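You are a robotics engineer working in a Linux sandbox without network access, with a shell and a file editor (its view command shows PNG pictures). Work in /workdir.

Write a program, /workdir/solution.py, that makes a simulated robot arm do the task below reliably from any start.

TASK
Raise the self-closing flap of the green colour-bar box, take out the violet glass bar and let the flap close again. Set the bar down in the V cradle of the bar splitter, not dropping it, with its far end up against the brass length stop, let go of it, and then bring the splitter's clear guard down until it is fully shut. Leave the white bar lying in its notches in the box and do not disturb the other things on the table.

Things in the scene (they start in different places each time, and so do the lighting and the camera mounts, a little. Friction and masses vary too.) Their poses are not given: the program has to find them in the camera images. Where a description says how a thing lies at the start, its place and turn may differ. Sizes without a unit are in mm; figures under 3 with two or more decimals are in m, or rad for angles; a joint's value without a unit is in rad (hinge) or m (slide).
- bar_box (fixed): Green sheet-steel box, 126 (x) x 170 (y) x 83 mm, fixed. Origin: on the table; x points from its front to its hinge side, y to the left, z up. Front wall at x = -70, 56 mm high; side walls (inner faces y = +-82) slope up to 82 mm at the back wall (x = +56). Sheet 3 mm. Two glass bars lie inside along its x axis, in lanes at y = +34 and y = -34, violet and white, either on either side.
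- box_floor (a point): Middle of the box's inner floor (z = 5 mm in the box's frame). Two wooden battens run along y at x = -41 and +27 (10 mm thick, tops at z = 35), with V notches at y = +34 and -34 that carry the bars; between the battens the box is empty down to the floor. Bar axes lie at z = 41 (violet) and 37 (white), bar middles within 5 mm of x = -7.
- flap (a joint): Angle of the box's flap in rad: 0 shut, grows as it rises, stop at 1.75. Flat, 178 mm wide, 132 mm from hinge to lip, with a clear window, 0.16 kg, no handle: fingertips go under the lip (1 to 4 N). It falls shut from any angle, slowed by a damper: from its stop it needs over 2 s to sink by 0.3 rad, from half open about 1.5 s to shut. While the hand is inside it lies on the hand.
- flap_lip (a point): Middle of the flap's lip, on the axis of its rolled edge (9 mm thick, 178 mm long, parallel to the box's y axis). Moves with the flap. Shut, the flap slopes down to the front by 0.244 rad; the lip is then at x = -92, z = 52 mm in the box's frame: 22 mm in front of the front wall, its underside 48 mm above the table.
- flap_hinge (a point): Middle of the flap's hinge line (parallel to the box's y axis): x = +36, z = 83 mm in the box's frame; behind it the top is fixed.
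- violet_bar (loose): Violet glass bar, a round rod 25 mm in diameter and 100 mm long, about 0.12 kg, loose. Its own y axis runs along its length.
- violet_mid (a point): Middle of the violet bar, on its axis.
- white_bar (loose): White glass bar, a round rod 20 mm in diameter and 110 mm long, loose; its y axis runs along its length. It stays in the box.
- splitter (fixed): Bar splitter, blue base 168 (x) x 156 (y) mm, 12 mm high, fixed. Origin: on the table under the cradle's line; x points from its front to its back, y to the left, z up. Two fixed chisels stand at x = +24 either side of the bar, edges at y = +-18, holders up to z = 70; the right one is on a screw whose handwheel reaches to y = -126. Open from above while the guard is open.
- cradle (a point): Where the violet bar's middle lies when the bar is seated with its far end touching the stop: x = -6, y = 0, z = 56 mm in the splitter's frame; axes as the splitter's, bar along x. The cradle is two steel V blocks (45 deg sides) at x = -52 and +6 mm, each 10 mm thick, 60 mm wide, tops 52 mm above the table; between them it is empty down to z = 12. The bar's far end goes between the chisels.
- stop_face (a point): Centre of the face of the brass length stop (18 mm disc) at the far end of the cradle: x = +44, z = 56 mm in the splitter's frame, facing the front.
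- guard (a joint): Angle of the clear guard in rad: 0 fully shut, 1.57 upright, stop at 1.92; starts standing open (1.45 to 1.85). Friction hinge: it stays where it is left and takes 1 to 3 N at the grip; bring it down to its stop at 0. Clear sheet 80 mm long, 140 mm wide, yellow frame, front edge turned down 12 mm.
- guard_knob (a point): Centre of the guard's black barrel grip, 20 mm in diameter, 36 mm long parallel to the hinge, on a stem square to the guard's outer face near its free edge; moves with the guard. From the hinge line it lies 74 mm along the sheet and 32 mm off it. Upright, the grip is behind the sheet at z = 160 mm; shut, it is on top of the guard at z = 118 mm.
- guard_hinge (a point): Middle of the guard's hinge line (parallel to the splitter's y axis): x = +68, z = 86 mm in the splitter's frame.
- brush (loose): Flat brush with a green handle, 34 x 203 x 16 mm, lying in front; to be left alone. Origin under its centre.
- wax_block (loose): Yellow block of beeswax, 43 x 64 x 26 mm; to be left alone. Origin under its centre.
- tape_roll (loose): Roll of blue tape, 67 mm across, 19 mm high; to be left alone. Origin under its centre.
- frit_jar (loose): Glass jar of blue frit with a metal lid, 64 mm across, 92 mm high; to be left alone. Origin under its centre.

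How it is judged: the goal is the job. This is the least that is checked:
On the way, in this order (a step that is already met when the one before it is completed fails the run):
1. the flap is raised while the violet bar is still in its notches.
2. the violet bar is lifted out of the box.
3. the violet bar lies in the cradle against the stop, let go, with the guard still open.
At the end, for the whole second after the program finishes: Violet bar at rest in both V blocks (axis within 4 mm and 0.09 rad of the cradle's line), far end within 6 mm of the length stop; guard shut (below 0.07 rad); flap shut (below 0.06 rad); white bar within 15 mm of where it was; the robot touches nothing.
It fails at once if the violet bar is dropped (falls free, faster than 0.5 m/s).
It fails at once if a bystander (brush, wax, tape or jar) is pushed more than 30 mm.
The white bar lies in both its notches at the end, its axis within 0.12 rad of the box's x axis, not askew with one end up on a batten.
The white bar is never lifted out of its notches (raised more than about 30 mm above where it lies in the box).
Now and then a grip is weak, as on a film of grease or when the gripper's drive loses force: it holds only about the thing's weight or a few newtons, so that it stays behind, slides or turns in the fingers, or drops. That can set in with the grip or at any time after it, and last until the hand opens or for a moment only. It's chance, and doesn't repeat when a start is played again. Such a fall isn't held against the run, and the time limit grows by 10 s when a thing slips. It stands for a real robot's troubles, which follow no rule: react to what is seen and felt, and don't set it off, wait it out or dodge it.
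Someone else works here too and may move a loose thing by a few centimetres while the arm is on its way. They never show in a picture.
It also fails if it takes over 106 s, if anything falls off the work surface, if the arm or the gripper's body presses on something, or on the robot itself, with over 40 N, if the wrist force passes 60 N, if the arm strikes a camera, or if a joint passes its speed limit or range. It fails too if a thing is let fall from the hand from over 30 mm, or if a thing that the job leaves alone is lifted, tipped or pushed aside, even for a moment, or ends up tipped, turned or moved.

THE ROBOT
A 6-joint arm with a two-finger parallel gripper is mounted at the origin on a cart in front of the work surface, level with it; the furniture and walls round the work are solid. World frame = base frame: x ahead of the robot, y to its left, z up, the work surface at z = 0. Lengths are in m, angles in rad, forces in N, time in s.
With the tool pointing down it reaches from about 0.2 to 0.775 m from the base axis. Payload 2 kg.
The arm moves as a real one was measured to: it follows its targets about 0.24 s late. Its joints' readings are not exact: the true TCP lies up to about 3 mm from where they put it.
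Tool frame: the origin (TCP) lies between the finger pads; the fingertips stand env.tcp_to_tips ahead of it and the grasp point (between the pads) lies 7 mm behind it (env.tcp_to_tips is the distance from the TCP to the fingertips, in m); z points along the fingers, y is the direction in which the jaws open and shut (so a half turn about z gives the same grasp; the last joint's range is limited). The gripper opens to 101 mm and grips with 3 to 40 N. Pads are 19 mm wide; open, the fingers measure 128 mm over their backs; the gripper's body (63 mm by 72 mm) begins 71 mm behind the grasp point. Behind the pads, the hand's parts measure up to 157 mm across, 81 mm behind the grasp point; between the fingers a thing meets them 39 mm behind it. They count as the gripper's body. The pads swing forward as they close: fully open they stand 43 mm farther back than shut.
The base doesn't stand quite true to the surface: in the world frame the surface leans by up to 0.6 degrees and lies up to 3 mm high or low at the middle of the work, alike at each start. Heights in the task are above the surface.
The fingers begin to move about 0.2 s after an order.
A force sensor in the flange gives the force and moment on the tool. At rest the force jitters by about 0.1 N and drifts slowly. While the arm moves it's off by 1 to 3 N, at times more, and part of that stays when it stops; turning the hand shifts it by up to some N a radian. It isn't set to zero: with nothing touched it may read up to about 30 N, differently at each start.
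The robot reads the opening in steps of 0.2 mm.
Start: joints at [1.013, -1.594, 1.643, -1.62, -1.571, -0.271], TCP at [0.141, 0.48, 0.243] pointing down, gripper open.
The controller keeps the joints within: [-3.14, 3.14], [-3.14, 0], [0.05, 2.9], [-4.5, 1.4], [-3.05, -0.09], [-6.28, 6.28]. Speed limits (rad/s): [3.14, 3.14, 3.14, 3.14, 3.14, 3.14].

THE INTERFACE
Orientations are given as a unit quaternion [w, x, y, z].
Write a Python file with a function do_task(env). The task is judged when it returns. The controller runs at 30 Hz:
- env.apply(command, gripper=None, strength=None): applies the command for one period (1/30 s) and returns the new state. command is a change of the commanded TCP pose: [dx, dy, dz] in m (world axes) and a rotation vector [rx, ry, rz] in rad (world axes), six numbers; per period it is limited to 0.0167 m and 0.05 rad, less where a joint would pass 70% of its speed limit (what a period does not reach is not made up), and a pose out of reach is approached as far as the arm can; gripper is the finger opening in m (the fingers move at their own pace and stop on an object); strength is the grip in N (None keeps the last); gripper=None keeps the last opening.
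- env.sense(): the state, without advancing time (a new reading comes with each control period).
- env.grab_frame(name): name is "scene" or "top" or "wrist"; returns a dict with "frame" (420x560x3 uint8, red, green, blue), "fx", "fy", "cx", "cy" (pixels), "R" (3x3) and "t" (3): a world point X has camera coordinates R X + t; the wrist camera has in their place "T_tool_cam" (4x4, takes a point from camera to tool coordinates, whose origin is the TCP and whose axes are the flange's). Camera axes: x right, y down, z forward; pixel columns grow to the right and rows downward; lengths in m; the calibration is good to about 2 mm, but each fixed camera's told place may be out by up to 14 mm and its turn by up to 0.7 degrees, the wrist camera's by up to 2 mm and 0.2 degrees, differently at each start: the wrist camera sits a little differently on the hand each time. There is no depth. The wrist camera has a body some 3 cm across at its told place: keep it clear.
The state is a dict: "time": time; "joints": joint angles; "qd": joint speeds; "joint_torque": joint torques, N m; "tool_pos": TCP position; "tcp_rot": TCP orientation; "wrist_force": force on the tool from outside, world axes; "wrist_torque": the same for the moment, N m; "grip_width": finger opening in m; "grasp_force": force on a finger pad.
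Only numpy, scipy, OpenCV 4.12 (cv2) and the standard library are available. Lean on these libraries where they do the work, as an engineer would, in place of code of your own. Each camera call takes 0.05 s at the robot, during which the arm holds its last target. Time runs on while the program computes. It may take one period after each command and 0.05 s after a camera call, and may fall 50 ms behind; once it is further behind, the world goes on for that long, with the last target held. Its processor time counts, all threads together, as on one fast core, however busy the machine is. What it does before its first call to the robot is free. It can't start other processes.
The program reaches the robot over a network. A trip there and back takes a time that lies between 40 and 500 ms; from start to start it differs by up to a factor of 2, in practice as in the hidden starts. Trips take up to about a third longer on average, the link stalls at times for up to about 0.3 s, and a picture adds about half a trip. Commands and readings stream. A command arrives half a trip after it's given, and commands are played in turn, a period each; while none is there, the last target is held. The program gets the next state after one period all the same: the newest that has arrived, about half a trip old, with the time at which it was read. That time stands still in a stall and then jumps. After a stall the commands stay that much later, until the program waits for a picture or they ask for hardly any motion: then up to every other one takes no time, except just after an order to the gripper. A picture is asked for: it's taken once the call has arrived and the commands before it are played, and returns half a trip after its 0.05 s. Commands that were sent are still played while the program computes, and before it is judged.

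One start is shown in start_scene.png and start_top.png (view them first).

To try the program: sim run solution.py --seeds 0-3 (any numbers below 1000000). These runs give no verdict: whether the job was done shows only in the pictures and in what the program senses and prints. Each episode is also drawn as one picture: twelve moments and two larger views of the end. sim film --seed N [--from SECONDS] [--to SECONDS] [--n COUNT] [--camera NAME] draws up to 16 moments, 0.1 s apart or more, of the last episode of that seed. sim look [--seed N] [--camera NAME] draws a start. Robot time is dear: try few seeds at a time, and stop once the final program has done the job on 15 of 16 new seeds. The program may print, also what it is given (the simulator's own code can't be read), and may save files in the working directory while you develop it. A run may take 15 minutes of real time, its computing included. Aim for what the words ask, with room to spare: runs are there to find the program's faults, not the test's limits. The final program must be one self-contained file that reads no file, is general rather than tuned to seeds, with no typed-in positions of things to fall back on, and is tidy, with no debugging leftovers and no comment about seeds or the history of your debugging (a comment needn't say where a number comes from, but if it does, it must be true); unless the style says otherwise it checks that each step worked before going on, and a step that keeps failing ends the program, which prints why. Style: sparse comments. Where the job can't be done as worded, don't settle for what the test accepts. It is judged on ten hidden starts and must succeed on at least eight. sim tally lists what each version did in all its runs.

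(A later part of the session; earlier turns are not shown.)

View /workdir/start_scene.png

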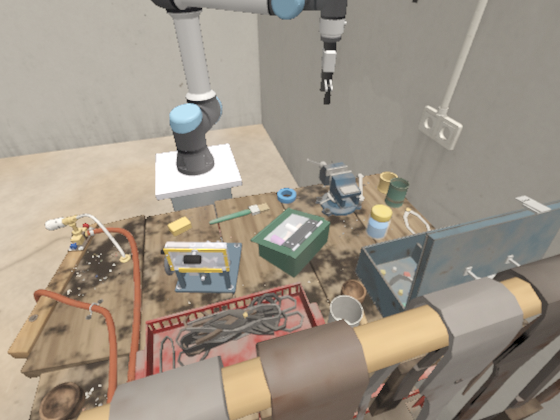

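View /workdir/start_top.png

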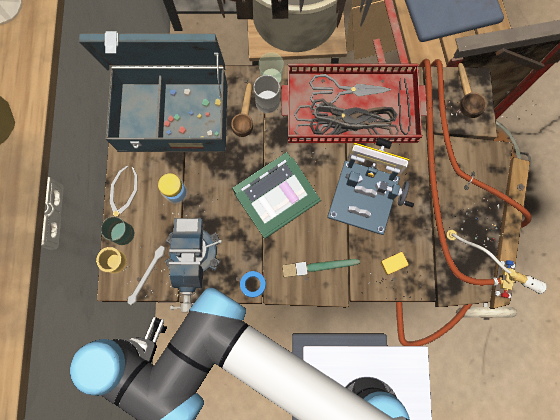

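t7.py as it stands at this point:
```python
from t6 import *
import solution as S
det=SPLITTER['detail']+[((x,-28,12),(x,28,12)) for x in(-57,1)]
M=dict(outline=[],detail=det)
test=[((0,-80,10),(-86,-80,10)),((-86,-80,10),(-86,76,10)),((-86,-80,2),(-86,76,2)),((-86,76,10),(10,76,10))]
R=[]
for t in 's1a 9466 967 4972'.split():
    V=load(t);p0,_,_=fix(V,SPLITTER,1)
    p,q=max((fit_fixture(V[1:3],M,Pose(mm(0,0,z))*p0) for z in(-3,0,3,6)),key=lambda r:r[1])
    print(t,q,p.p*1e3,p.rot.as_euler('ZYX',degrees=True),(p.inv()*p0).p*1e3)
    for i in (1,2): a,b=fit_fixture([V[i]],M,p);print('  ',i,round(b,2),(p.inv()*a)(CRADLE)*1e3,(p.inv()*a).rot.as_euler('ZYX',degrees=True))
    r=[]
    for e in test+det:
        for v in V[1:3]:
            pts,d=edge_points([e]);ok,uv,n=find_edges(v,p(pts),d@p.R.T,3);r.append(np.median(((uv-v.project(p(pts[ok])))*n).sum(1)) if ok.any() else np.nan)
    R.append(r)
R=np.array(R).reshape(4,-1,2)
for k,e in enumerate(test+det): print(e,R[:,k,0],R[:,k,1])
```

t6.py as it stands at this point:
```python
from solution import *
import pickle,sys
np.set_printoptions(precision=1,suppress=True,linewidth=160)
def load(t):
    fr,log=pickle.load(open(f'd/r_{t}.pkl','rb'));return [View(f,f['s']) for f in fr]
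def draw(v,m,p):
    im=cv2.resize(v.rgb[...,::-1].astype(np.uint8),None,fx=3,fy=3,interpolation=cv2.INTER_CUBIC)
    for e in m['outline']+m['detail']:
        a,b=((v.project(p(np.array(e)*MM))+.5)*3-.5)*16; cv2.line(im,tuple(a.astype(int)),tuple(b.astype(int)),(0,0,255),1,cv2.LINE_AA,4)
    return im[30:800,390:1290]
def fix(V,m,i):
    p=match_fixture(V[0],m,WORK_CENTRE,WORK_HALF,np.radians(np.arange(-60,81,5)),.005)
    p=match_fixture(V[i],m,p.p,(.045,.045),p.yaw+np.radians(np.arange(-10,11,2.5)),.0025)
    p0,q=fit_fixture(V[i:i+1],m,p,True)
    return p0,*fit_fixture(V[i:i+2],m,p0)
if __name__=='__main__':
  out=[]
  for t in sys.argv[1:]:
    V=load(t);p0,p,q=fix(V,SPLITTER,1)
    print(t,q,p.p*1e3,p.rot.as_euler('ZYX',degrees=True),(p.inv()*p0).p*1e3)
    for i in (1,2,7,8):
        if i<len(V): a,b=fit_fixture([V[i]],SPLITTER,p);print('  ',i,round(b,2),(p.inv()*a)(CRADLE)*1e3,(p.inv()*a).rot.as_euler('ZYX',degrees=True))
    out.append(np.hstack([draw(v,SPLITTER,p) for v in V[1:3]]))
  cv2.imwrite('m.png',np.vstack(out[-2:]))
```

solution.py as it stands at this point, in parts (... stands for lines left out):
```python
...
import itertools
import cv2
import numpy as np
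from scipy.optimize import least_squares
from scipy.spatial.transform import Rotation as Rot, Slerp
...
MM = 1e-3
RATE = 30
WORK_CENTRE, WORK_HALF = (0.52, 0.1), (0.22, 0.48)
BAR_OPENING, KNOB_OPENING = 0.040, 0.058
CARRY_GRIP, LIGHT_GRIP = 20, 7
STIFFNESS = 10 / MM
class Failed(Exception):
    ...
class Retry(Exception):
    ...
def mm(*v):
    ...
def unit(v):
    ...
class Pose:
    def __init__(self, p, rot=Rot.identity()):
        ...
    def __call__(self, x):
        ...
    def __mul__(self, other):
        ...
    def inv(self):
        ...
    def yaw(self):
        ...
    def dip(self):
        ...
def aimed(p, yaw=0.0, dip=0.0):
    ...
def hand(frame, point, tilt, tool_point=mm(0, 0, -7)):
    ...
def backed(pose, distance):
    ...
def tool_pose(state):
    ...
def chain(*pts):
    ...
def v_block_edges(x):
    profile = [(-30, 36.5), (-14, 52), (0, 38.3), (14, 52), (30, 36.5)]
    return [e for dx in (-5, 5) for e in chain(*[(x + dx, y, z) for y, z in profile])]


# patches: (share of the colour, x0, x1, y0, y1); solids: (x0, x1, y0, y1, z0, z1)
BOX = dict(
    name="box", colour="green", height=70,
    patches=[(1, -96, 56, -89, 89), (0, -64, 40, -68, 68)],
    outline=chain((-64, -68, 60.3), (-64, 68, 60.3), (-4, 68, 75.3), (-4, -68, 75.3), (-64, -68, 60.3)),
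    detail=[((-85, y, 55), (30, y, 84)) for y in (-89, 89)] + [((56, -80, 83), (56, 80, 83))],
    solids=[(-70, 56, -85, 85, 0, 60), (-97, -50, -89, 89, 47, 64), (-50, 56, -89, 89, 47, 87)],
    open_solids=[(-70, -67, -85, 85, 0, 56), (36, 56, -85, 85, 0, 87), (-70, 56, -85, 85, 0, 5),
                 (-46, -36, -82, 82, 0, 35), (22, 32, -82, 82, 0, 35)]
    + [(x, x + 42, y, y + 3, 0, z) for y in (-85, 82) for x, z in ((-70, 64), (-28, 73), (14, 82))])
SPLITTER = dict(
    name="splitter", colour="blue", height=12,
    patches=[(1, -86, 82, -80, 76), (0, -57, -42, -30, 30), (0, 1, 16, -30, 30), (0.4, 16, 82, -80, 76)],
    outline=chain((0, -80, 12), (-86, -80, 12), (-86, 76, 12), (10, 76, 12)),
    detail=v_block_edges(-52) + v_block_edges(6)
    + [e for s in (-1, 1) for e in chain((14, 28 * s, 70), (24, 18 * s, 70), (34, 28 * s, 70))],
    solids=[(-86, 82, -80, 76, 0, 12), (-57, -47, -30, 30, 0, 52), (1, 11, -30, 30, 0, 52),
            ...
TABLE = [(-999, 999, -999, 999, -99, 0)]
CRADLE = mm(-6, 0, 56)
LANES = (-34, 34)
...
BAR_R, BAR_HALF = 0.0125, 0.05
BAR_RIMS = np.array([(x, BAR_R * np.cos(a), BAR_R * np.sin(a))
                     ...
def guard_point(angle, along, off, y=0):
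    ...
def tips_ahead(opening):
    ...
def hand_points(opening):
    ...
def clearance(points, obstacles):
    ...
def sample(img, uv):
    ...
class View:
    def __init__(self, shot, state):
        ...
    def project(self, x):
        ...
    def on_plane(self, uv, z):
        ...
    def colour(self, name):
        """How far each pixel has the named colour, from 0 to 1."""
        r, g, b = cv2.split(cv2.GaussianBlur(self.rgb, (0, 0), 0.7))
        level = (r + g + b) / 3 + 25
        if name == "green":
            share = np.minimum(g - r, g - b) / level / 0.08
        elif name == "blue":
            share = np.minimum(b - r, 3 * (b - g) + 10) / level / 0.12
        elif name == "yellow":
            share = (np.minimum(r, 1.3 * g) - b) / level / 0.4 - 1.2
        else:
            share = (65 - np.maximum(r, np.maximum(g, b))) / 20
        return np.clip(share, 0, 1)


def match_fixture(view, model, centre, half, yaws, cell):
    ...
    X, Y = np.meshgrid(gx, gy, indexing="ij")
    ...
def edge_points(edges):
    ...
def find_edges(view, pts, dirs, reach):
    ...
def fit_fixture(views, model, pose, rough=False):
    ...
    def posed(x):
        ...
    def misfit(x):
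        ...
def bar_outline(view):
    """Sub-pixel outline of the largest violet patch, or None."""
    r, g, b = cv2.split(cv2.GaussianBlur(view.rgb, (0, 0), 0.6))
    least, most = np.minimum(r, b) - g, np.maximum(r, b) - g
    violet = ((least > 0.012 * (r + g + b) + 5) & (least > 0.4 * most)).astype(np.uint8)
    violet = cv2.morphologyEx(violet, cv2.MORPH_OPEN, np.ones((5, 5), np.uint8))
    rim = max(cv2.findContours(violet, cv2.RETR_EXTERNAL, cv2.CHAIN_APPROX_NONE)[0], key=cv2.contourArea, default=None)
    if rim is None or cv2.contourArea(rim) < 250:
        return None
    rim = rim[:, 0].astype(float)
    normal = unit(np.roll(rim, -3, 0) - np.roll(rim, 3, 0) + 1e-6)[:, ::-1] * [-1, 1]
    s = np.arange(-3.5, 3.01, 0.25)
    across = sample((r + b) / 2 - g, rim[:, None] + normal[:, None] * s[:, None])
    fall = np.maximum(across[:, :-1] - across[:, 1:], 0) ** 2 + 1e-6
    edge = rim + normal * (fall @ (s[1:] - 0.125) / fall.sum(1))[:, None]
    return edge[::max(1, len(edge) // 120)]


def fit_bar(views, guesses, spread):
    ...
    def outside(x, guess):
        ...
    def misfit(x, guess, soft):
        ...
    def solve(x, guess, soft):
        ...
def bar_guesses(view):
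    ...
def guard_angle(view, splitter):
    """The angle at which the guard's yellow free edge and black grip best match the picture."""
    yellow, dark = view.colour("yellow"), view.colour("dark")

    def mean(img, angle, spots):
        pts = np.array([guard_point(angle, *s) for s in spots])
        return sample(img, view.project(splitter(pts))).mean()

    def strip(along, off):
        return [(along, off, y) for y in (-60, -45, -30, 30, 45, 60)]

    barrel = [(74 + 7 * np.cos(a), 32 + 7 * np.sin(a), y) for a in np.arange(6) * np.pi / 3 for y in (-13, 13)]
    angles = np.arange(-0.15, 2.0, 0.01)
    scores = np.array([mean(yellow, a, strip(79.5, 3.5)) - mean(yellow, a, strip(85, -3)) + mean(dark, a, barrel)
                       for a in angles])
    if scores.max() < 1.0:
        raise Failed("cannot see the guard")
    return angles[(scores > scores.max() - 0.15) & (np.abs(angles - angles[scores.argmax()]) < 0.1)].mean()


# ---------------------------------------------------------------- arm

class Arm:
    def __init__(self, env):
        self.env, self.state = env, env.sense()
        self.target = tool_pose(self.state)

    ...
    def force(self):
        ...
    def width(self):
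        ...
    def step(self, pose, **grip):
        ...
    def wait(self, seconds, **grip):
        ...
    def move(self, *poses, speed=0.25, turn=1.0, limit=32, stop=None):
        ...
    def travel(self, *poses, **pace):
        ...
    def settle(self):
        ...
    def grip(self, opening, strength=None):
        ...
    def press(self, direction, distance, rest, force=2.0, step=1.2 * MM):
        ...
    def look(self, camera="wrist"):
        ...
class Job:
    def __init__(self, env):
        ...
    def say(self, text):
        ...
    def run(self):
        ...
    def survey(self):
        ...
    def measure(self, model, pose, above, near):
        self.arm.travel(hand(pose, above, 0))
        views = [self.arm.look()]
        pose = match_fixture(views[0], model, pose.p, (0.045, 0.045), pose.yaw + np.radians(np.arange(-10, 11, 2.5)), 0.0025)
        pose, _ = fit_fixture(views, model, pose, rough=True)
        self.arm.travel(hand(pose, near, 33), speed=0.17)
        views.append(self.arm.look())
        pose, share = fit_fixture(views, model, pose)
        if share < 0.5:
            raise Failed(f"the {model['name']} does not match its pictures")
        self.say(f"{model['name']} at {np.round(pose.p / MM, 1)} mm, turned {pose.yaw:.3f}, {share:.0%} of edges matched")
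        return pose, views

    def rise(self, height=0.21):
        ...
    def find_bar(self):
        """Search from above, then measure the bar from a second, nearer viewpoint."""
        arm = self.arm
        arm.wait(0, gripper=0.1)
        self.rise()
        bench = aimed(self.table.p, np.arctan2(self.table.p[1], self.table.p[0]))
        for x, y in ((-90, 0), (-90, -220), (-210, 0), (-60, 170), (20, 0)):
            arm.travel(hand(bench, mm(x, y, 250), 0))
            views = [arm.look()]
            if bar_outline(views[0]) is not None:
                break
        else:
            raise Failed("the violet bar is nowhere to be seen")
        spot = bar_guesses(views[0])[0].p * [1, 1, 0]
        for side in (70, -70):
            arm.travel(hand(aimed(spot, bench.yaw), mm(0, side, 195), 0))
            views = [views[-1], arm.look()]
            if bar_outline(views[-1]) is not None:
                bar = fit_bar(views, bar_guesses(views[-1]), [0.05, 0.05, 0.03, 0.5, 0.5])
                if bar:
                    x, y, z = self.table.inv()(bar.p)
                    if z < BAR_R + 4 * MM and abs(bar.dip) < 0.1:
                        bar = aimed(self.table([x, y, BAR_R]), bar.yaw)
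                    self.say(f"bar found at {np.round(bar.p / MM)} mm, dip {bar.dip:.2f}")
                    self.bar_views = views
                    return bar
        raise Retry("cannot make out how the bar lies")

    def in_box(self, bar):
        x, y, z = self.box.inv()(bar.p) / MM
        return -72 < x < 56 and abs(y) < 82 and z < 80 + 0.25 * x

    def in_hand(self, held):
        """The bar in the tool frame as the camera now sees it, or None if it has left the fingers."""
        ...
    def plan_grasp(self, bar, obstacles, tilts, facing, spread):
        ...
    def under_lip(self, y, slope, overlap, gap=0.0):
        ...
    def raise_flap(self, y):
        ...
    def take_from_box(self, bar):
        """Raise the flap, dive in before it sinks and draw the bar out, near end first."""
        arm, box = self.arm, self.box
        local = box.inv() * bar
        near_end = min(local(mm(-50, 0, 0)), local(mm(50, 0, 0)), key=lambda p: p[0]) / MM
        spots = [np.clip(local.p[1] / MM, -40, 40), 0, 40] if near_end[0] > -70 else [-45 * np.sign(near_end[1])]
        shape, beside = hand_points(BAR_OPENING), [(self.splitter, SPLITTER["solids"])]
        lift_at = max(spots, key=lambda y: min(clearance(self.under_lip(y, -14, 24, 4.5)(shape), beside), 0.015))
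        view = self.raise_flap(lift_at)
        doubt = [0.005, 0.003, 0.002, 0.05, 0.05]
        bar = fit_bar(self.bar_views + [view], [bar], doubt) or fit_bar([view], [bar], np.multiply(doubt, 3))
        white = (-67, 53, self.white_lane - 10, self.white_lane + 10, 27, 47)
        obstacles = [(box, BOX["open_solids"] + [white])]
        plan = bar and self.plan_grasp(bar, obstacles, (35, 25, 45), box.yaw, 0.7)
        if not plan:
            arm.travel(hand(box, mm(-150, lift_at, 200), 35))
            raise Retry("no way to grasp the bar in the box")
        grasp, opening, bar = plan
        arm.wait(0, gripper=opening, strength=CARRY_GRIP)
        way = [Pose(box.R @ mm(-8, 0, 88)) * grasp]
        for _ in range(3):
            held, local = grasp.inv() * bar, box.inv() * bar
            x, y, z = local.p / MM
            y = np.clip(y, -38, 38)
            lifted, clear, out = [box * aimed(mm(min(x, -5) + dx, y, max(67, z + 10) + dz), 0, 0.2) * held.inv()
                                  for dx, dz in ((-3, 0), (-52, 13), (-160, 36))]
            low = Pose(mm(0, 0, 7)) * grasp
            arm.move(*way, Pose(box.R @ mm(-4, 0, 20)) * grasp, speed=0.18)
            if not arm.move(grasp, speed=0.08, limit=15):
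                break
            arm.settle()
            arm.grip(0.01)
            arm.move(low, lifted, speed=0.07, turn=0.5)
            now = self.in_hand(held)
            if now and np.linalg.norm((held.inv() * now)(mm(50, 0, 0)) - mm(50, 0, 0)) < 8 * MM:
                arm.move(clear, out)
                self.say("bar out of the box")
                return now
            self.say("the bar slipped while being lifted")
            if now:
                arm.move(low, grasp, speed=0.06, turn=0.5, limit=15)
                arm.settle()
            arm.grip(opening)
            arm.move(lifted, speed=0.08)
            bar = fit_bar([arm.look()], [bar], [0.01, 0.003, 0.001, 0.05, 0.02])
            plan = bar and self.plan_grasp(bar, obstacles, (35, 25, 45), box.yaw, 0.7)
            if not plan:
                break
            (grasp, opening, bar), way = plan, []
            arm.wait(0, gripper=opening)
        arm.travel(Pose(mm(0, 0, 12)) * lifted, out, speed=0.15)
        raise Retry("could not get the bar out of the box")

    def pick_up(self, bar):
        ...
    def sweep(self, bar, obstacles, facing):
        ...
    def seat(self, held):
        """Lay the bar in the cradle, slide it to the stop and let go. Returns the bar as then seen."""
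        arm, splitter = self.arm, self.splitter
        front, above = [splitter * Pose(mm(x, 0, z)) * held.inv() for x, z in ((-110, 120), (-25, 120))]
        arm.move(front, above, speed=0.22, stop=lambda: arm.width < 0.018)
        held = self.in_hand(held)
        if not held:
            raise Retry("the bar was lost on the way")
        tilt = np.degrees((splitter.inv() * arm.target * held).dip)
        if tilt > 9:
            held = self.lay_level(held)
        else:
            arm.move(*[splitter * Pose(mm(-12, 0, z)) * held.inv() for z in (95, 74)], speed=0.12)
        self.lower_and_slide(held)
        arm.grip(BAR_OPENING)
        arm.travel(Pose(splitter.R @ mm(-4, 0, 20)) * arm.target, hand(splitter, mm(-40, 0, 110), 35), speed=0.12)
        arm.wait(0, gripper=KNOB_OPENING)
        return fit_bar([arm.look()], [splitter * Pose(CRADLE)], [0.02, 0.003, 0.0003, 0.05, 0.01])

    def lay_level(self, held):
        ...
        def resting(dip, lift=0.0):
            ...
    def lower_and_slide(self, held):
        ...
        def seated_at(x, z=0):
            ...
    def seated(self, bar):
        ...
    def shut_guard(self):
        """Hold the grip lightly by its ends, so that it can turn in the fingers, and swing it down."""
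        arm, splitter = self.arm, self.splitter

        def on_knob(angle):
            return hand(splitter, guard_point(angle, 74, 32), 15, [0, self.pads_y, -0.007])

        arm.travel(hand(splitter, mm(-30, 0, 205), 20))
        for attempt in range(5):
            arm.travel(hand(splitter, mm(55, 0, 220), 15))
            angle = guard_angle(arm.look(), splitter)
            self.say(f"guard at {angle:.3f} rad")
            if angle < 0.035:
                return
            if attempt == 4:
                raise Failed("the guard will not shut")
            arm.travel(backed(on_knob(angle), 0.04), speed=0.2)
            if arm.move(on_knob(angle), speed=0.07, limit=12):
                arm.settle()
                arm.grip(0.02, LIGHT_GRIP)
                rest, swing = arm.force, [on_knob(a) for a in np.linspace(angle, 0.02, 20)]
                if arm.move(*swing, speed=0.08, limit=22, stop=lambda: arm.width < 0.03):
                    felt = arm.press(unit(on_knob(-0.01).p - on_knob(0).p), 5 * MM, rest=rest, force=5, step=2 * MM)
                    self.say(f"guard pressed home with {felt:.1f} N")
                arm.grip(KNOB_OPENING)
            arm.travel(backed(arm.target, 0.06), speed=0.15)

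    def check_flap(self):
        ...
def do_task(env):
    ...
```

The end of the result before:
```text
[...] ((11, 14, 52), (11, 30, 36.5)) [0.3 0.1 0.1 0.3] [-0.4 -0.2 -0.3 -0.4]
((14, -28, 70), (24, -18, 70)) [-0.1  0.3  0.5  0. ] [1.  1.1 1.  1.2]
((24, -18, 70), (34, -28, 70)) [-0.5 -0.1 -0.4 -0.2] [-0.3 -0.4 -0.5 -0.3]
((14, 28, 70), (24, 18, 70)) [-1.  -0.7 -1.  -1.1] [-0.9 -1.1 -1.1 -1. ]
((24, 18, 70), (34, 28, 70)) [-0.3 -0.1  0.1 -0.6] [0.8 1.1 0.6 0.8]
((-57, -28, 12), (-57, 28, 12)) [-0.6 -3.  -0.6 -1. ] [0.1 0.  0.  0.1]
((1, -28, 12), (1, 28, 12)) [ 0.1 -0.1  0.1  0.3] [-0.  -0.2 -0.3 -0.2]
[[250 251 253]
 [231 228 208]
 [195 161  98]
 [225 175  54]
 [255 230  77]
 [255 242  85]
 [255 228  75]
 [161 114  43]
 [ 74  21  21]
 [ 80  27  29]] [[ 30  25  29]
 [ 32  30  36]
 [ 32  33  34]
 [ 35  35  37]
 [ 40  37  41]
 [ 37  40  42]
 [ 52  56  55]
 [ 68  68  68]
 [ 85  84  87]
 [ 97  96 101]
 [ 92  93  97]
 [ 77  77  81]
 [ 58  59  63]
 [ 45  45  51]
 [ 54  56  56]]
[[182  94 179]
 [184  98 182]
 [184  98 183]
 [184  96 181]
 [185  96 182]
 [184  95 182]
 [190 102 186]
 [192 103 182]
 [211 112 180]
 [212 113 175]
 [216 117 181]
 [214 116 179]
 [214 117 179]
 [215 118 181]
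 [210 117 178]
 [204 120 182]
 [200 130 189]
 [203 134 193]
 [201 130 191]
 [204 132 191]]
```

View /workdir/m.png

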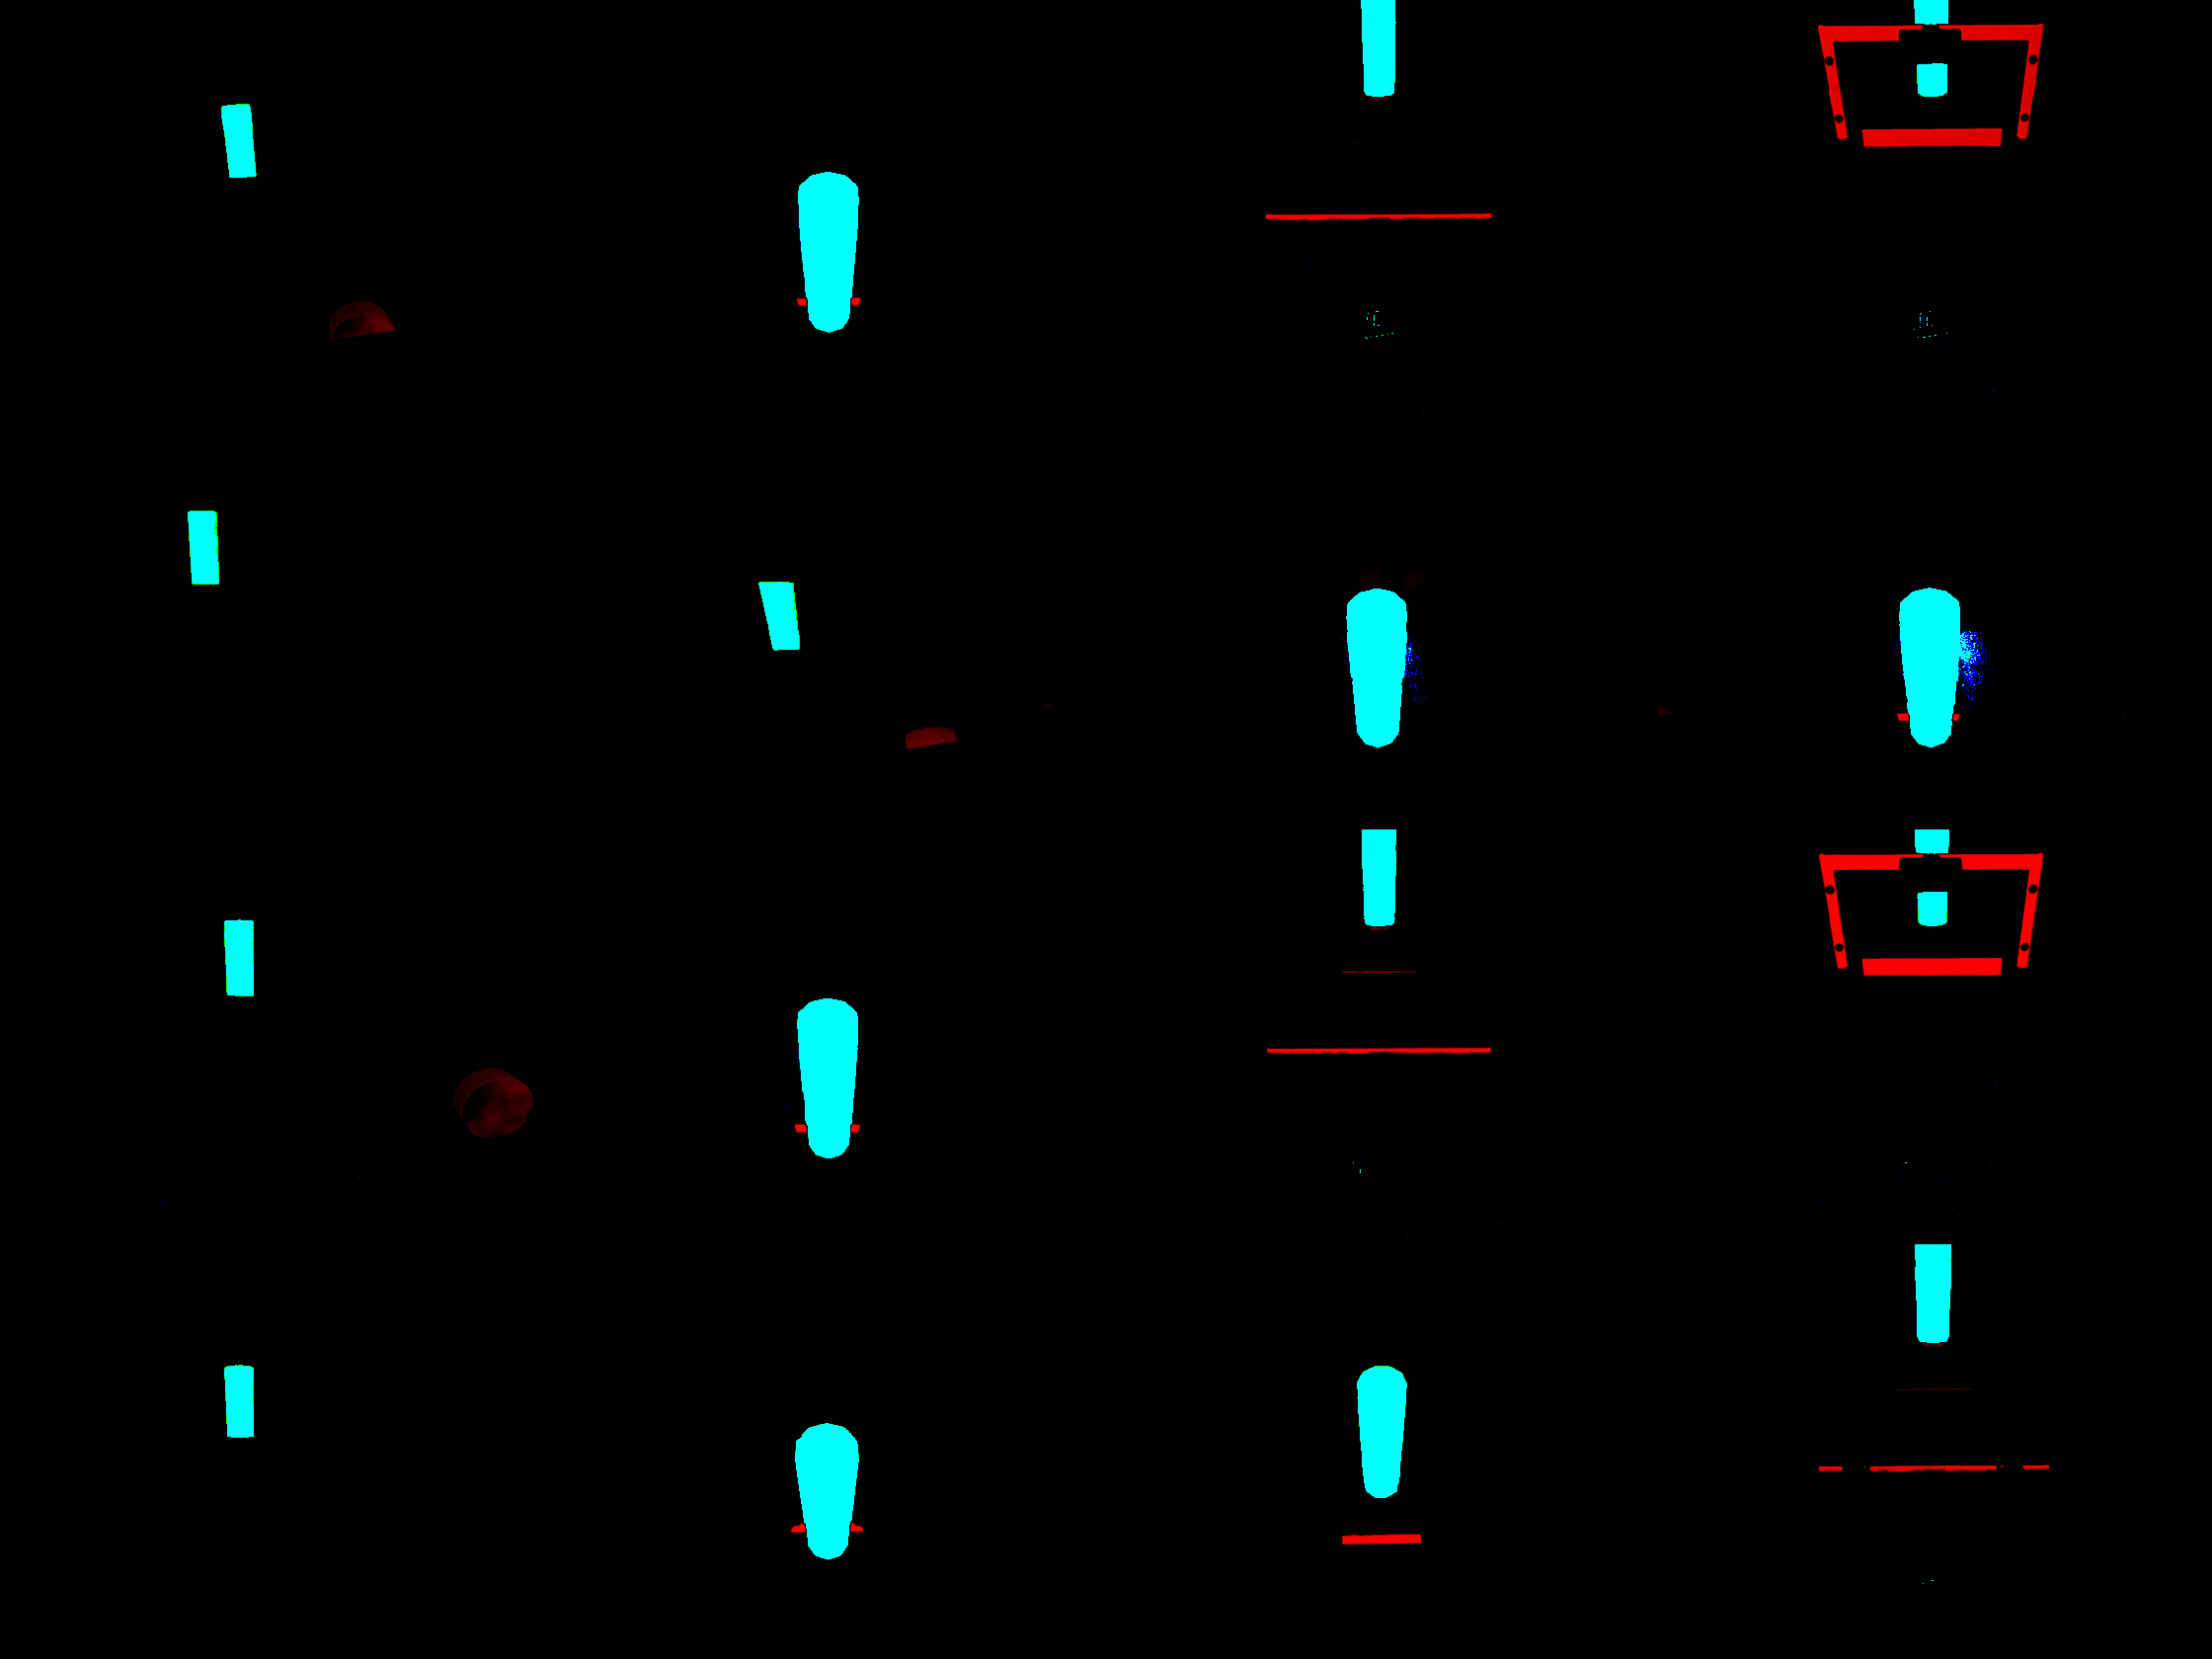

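```bash
cd /workdir; cat > t7.py <<'E'
from t6 import *
def edges(k):
    cz,ch,cy,y0,y1,bx,pz,ez=k
    prof=[(-30,ez),(-14,pz),(0,38.3),(14,pz),(30,ez)]
    return [e for x in(-57,-47,1,11) for e in chain(*[(x,y,z) for y,z in prof])]+[e for s in(-1,1) for e in chain((24-ch,28*s,cz),(24,cy*s,cz),(24+ch,28*s,cz))]+[((1,-28,12),(1,28,12)),((0,y0,10),(-80,y0,10)),((-80,y1,10),(0,y1,10)),((bx,-70,2),(bx,70,2))]
k=np.array([70,10,18,-80,76,-88,52,36.5]);D=[]
for t in 's1a 9466 967 4972'.split():
    V=load(t);p0,_,_=fix(V,SPLITTER,1);M=dict(outline=[],detail=edges(k)[:-3])
    p,q=max((fit_fixture(V[1:3],M,Pose(mm(0,0,z))*p0) for z in(-3,0,3,6)),key=lambda r:r[1]);D.append((V[1:3],p))
def ep(k):
    E=np.array(edges(k))*MM;u=np.linspace(.2,.8,5)[None,:,None];return (E[:,:1]+(E[:,1:]-E[:,:1])*u).reshape(-1,3),np.repeat(unit(E[:,1]-E[:,0]),5,0)
x=np.r_[k,np.zeros(24)]
def pose(x,i): d=x[8+6*i:14+6*i];return D[i][1]*Pose(d[:3]*MM,Rot.from_rotvec(d[3:]/100))
for it in range(3):
    pts,d=ep(x[:8]);F=[[find_edges(v,pose(x,i)(pts),d@pose(x,i).R.T,3) for v in D[i][0]] for i in range(4)]
    def r(x):
        pts,_=ep(x[:8]);return np.concatenate([((v.project(pose(x,i)(pts[ok]))-uv)*n).sum(1) for i in range(4) for v,(ok,uv,n) in zip(D[i][0],F[i])])
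    x=least_squares(r,x,loss='soft_l1',f_scale=.3).x;print(x[:8],np.median(abs(r(x))))
for i in range(4): print(pose(x,i).p*1e3,pose(x,i).rot.as_euler('ZYX',degrees=True))
E
python3 t7.py
```

```text
[ 69.2  10.2  17.7 -80.1  75.8 -87.8  52.5  36.5] 0.14602097861337082
[ 69.2  10.2  17.7 -80.1  75.9 -87.8  52.5  36.5] 0.1407281613131108
[ 69.2  10.2  17.7 -80.1  75.9 -87.8  52.5  36.5] 0.14133315272439093
[567.4 -38.3   2.6] [-16.2  -1.   -0.4]
[593.1 -48.1   2.7] [-26.5  -1.   -0.2]
[529.2   1.2   2.3] [-14.6  -0.7  -0.1]
[549.3  21.8   2.1] [-24.4  -1.   -0.1]
```

```bash
cd /workdir; python3 - <<'E'
exec(open('ed.py').read())
rep("(-14, 52), (0, 38.3), (14, 52)","(-14, 52.5), (0, 38.3), (14, 52.5)")
rep("outline=chain((0, -80, 12), (-86, -80, 12), (-86, 76, 12), (10, 76, 12)),","outline=[((-85, y, 10), (0, y, 10)) for y in (-80, 76)] + [((-88, -78, 2), (-88, 74, 2))],")
rep("detail=v_block_edges(-52) + v_block_edges(6)\n","detail=v_block_edges(-52) + v_block_edges(6) + [((1, -28, 12), (1, 28, 12))]\n")
rep("chain((14, 28 * s, 70), (24, 18 * s, 70), (34, 28 * s, 70))","chain((14, 28 * s, 69.2), (24, 17.7 * s, 69.2), (34, 28 * s, 69.2))")
rep("(1, -86, 82, -80, 76)","(1, -88, 80, -80, 76)");rep("(0.4, 16, 82,","(0.4, 16, 80,");rep("(-86, 82, -80, 76, 0, 12)","(-88, 80, -80, 76, 0, 12)")
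rep("        pose, share = fit_fixture(views, model, pose)\n        if share < 0.5:",
"        pose, share = max((fit_fixture(views, model, Pose(mm(0, 0, z)) * pose) for z in (-3, 0, 3)), key=lambda f: f[1])\n        if share < 0.65:")
rep('''    violet = ((least > 0.012 * (r + g + b) + 5) & (least > 0.4 * most)).astype(np.uint8)
    violet = cv2.morphologyEx(violet, cv2.MORPH_OPEN, np.ones((5, 5), np.uint8))
''','''    violet = (least > 0.008 * (r + g + b) + 6) & (least > 0.4 * most)
    if violet.sum() < 250:
        return None
    violet &= least > 0.25 * np.percentile(least[violet], 75)
    violet = cv2.morphologyEx(violet.astype(np.uint8), cv2.MORPH_OPEN, np.ones((5, 5), np.uint8))
''')
rep("/ level / 0.4 - 1.2","/ level / 0.3 - 1.6")
rep("(65 - np.maximum(r, np.maximum(g, b))) / 20","(100 - np.maximum(r, np.maximum(g, b))) / 55")
rep("if scores.max() < 1.0:","if scores.max() < 0.9:")
rep('''            arm.travel(hand(splitter, mm(55, 0, 220), 15))
''','''            arm.wait(0, gripper=0.1)
            arm.travel(hand(splitter, mm(55, 0, 220), 15))
''')
rep('''            arm.travel(backed(on_knob(angle), 0.04), speed=0.2)
''','''            arm.wait(0, gripper=KNOB_OPENING)
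            arm.travel(backed(on_knob(angle), 0.04), speed=0.15)
''')
rep("        arm.wait(0, gripper=KNOB_OPENING)\n        return fit_bar","        arm.wait(0, gripper=0.1)\n        return fit_bar")
save()
s=open('t6.py').read().replace("return p0,*fit_fixture(V[i:i+2],m,p0)","return p0,*max((fit_fixture(V[i:i+2],m,Pose(mm(0,0,z))*p0) for z in(-3,0,3)),key=lambda f:f[1])");open('t6.py','w').write(s)
E
cat > t9.py <<'E'
from t6 import *
for t in sys.argv[1:]:
    V=load(t);p0,sp,q=fix(V,SPLITTER,1);b0,box,qb=fix(V,BOX,3);print(t,round(q,2),round(qb,2),sp.p*1e3,(sp.inv()*p0).p*1e3,box.p*1e3,(box.inv()*b0).p*1e3,box.rot.as_euler('ZYX',degrees=True))
    bar=fit_bar(V[3:5],[box*Pose(mm(-7,y,41)) for y in LANES],[0.01, 0.002, 0.0003, 0.02, 0.002]);print('  box',(box.inv()*bar).p*1e3,(box.inv()*fit_bar(V[3:6],[bar],[0.005, 0.003, 0.002, 0.05, 0.05])).p*1e3)
    G=hand(Pose([0,0,0]),mm(-15,0,0),35,mm(0,0,-4.5)).inv()
    for i in(6,7): b=fit_bar([V[i]],[V[i].tool*G],[0.02, 0.003, 0.004, 0.01, 0.7]);h=G.inv()*V[i].tool.inv()*b;print('  hand',h.p*1e3,np.degrees(h.dip).round(1))
    if len(V)>8: b=sp.inv()*fit_bar([V[8]],[sp*Pose(CRADLE)],[0.02, 0.003, 0.0003, 0.05, 0.01]);print('  seat',b.p*1e3,np.degrees(b.dip).round(1))
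    print('  guard',[round(guard_angle(V[i],sp),3) for i in(1,9,10) if i<len(V)])
E
python3 t9.py s1a 9466 967 4972
```

```text
s1a 0.94 0.95 [567.3 -38.4   2.6] [ 0.1 -0.8 -1.9] [547.  322.2   2. ] [ 0.2  0.4 -0.5] [43.8 -0.1 -0.6]
  box [ -4.9 -34.2  40.5] [ -4.6 -34.7  37.3]
  hand [-1.   2.   5.9] -9.0
  hand [-1.   2.   5.8] -8.9
  seat [-5.3  0.4 55.8] 0.5
  guard [np.float64(1.715), np.float64(1.71), np.float64(0.04)]
9466 0.98 0.95 [593.1 -48.2   2.6] [ 0.1 -0.4 -1.6] [589.6 259.4   1.5] [0.2 0.3 0.4] [54.2  0.  -0.4]
  box [ -5.2 -34.6  40.5] [ -4.8 -35.   37.2]
  hand [-0.2 -0.   6. ] -8.9
  hand [-0.2  0.   5.9] -8.7
  guard [np.float64(1.66)]
967 0.9 0.9 [529.3   1.2   2.2] [-0.1 -0.2 -3. ] [593.3 321.5   2. ] [ 0.2  0.7 -0.9] [39.3  0.1 -0.7]
  box [ -7.  -34.   40.3] [ -6.8 -34.5  37.7]
  hand [-1.5  1.9  4.4] -8.7
  hand [-1.3  1.9  4.3] -8.6
  seat [-5.1  0.4 55.6] 0.5
  guard [np.float64(1.76), np.float64(1.815), np.float64(0.02)]
4972 0.94 0.95 [549.5  21.6   2. ] [ 0.1 -0.8 -5.8] [528.5 301.3   1.4] [-0.1  0.6 -0.1] [49.5 -0.3 -0.7]
  box [ -3.3 -34.2  40.5] [ -2.7 -34.8  36.9]
  hand [-0.6  1.5  3.3] 0.4
  hand [-0.6  1.5  3.3] 0.6
  seat [-5.3  0.1 55.8] 0.7
Traceback (most recent call last):
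  File "/workdir/t9.py", line 8, in <module>
    print('  guard',[round(guard_angle(V[i],sp),3) for i in(1,9,10) if i<len(V)])
                           ~~~~~~~~~~~^^^^^^^^^
  File "/workdir/solution.py", line 344, in guard_angle
    raise Failed("cannot see the guard")
solution.Failed: cannot see the guard
```

```bash
cd /workdir; cat > t10.py <<'E'
from t6 import *
def ga(view,splitter,al,off):
    yellow, dark = view.colour("yellow"), view.colour("dark")
    angles = np.arange(-0.15, 2.0, 0.005)
    def seen(spots): return view.project(splitter(np.array([[guard_point(a,*s) for s in spots] for a in angles])))
    edge=seen([(al,off,y) for y in (-62,-52,-42,-32,-24,24,32,42,52,62)])
    barrel=seen([(74 + 7 * np.cos(a), 32 + 7 * np.sin(a), y) for a in np.arange(6) * np.pi / 3 for y in (-13, 13)])
    e=sum(sample(yellow,edge+[0,k])-sample(yellow,edge-[0,k]) for k in (.7,1.5)).mean(1)/2
    d=sample(dark,barrel).mean(1);s=e+d
    return [round(float(x),3) for x in(angles[s.argmax()],s.max(),angles[d>d.max()-.06].mean(),d.max(),s[abs(angles-angles[s.argmax()])>.2].max())]
for t in sys.argv[1:]:
    V=load(t);p0,sp,q=fix(V,SPLITTER,1)
    for i in(1,9,10):
        if i<len(V): print(t,i,ga(V[i],sp,80,2),ga(V[i],sp,81,3))
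E
python3 t10.py s1a 9466 967 4972
```

```text
s1a 1 [1.72, 1.923, 1.67, 0.995, 0.756] [1.695, 1.926, 1.67, 0.995, 0.756]
s1a 9 [1.715, 1.897, 1.713, 0.992, 0.759] [1.69, 1.907, 1.713, 0.992, 0.731]
s1a 10 [0.04, 1.914, 0.013, 0.992, 0.641] [0.07, 1.741, 0.013, 0.992, 0.669]
9466 1 [1.665, 1.881, 1.615, 0.985, 0.657] [1.64, 1.912, 1.615, 0.985, 0.659]
967 1 [1.765, 1.864, 1.743, 0.965, 0.812] [1.74, 1.869, 1.743, 0.965, 0.837]
967 9 [1.77, 1.877, 1.818, 0.981, 0.948] [1.74, 1.884, 1.818, 0.981, 0.953]
967 10 [0.025, 1.91, -0.002, 0.992, 0.586] [0.06, 1.736, -0.002, 0.992, 0.675]
4972 1 [1.765, 1.624, 1.738, 0.708, 0.5] [1.74, 1.623, 1.738, 0.708, 0.5]
4972 9 [1.765, 1.259, 1.763, 0.683, 0.579] [1.735, 1.29, 1.763, 0.683, 0.59]
```

```bash
cd /workdir; python3 - <<'E'
exec(open('ed.py').read())
a=s.index('    yellow, dark = view.colour("yellow")');b=s.index('# ---------------------------------------------------------------- arm')
s=s[:a]+'''    angles = np.arange(-0.15, 2.0, 0.005)

    def seen(spots):
        return view.project(splitter(np.array([[guard_point(a, *s) for s in spots] for a in angles])))

    edge = seen([(79, 2.3, side * y) for side in (-1, 1) for y in (24, 32, 42, 52, 62)])
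    barrel = seen([(74 + 7 * np.cos(a), 32 + 7 * np.sin(a), y) for a in np.arange(6) * np.pi / 3 for y in (-13, 13)])
    yellow = view.colour("yellow")
    step = sum(sample(yellow, edge + [0, k]) - sample(yellow, edge - [0, k]) for k in (0.7, 1.5)) / 2
    scores = step.mean(1) + sample(view.colour("dark"), barrel).mean(1)
    if scores.max() < 1.0:
        raise Failed("cannot see the guard")
    return angles[scores.argmax()]


'''+s[b:]
rep("for z in (-3, 0, 3)), key","for z in range(-6, 7, 3)), key")
rep('''        doubt = [0.005, 0.003, 0.002, 0.05, 0.05]
        bar = fit_bar(self.bar_views + [view], [bar], doubt) or fit_bar([view], [bar], np.multiply(doubt, 3))
''','''        doubt = [0.01, 0.003, 0.002, 0.05, 0.05]
        bar = fit_bar(self.bar_views + [view], [bar], doubt) or fit_bar([view], [bar], np.multiply(doubt, 3))
        bar = bar and self.snapped(bar)
''')
rep('''            bar = fit_bar([arm.look()], [bar], [0.01, 0.003, 0.001, 0.05, 0.02])
''','''            bar = fit_bar([arm.look()], [bar], [0.01, 0.003, 0.001, 0.05, 0.02])
            bar = bar and self.snapped(bar)
''')
rep('''                    x, y, z = self.table.inv()(bar.p)
                    if z < BAR_R + 4 * MM and abs(bar.dip) < 0.1:
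                        bar = aimed(self.table([x, y, BAR_R]), bar.yaw)
''','''                    bar = self.snapped(bar)
''')
rep('''    def in_box(self, bar):''','''    def snapped(self, bar):
        """Give a bar that is seen lying on the table, in the notches or in the cradle its known height."""
        for frame, z, lanes in ((self.table, BAR_R, ()), (self.box, 0.041, mm(*LANES)), (self.splitter, CRADLE[2], [0])):
            local = frame.inv() * bar
            x, y, seen = local.p
            in_lane = any(abs(y - lane) < 4 * MM for lane in lanes) and abs(local.yaw) < 0.06 and abs(x) < 0.04
            if abs(seen - z) < 6 * MM and abs(local.dip) < 0.1 and (in_lane or frame is self.table):
                return frame * aimed([x, y, z], local.yaw)
        return bar

    def in_box(self, bar):''')
save()
E
python3 t9.py s1a 967 4972 | grep guard; cat solution.py rec.py > dev.py; sim run dev.py --seeds 3-7
```

```text
  guard [np.float64(1.725), np.float64(1.725), np.float64(-0.015)]
  guard [np.float64(1.775), np.float64(1.78), np.float64(-0.04)]
  guard [np.float64(1.775), np.float64(1.775)]
seed 3: ran (58.19 s, 0.3 s of it while the program computed)
  peaks (forces smoothed over 0.04 s; joint_speed as a share of its limit): {'wrist_N': 15.45, 'joint_speed': 0.48}
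  printed:
    9.0 s: splitter at [549.5  21.6   2. ] mm, turned -0.426, 94% of edges matched
    14.8 s: box at [528.4 301.2   1.3] mm, turned 0.864, 98% of edges matched
    20.7 s: flap raised
    26.8 s: bar out of the box
    37.2 s: set down with 4.0 N, pushed to the stop with 1.6 N
    39.7 s: bar lies -0.7 mm from the stop, 0.2 mm aside, turned -0.001, dip 0.013
    42.3 s: guard at 1.775 rad
    50.5 s: guard pressed home with 11.5 N
    53.8 s: guard at -0.015 rad
    56.7 s: flap shut, job done
    tag 4972
seed 4: ran (53.61 s, 0.27 s of it while the program computed)
  peaks (forces smoothed over 0.04 s; joint_speed as a share of its limit): {'wrist_N': 26.49, 'joint_speed': 0.5}
  printed:
    8.3 s: splitter at [556.3  -7.    0.8] mm, turned -0.252, 94% of edges matched
    13.6 s: box at [ 5.783e+02  3.161e+02 -1.000e-01] mm, turned 0.751, 95% of edges matched
    19.3 s: flap raised
    25.1 s: bar out of the box
    34.6 s: set down with 5.3 N, pushed to the stop with 8.4 N
    36.9 s: bar lies -1.1 mm from the stop, 0.0 mm aside, turned -0.003, dip 0.016
    39.5 s: guard at 1.900 rad
    46.3 s: guard pressed home with 6.5 N
    49.5 s: guard at -0.015 rad
    52.2 s: flap shut, job done
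    tag 9389
seed 5: ran (27.69 s, 0.17 s of it while the program computed)
  peaks (forces smoothed over 0.04 s; joint_speed as a share of its limit): {'wrist_N': 22.76, 'joint_speed': 0.49}
  printed:
    8.7 s: splitter at [601.7  -6.6   1.1] mm, turned -0.399, 93% of edges matched
    14.3 s: box at [ 5.628e+02  3.304e+02 -1.000e-01] mm, turned 0.774, 94% of edges matched
    stopped: the flap does not come up
    tag 2446
seed 6: ran (52.91 s, 0.23 s of it while the program computed)
  peaks (forces smoothed over 0.04 s; joint_speed as a share of its limit): {'wrist_N': 17.31, 'joint_speed': 0.48}
  printed:
    8.6 s: splitter at [603.2 -12.2   2.7] mm, turned -0.485, 94% of edges matched
    14.1 s: box at [561.2 316.8   2.2] mm, turned 0.813, 95% of edges matched
    19.9 s: flap raised
    25.8 s: bar out of the box
    34.5 s: set down with 5.7 N, pushed to the stop with 13.9 N
    36.8 s: bar lies -0.9 mm from the stop, 0.3 mm aside, turned -0.000, dip 0.013
    39.3 s: guard at 1.605 rad
    45.6 s: guard pressed home with 10.0 N
    48.7 s: guard at 0.000 rad
    51.5 s: flap shut, job done
    tag 910
seed 7: ran (52.27 s, 0.17 s of it while the program computed)
  peaks (forces smoothed over 0.04 s; joint_speed as a share of its limit): {'wrist_N': 12.71, 'joint_speed': 0.48}
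  printed:
    8.3 s: splitter at [534.4 -61.9   1.6] mm, turned -0.244, 96% of edges matched
    14.0 s: box at [577.1 268.4   1.9] mm, turned 0.716, 97% of edges matched
    19.8 s: flap raised
    25.7 s: bar out of the box
    33.3 s: set down with 3.0 N, pushed to the stop with 6.0 N
    35.7 s: bar lies -1.0 mm from the stop, 0.1 mm aside, turned -0.003, dip 0.010
    38.2 s: guard at 1.840 rad
    44.9 s: guard pressed home with 5.4 N
    48.1 s: guard at -0.020 rad
    50.9 s: flap shut, job done
    tag 3906
seed 3 drawn, picture: /workdir/pics/film_13_3.png
seed 4 drawn, picture: /workdir/pics/film_13_4.png
seed 5 drawn, picture: /workdir/pics/film_13_5.png
seed 6 drawn, picture: /workdir/pics/film_13_6.png
seed 7 drawn, picture: /workdir/pics/film_13_7.png
5 run
```

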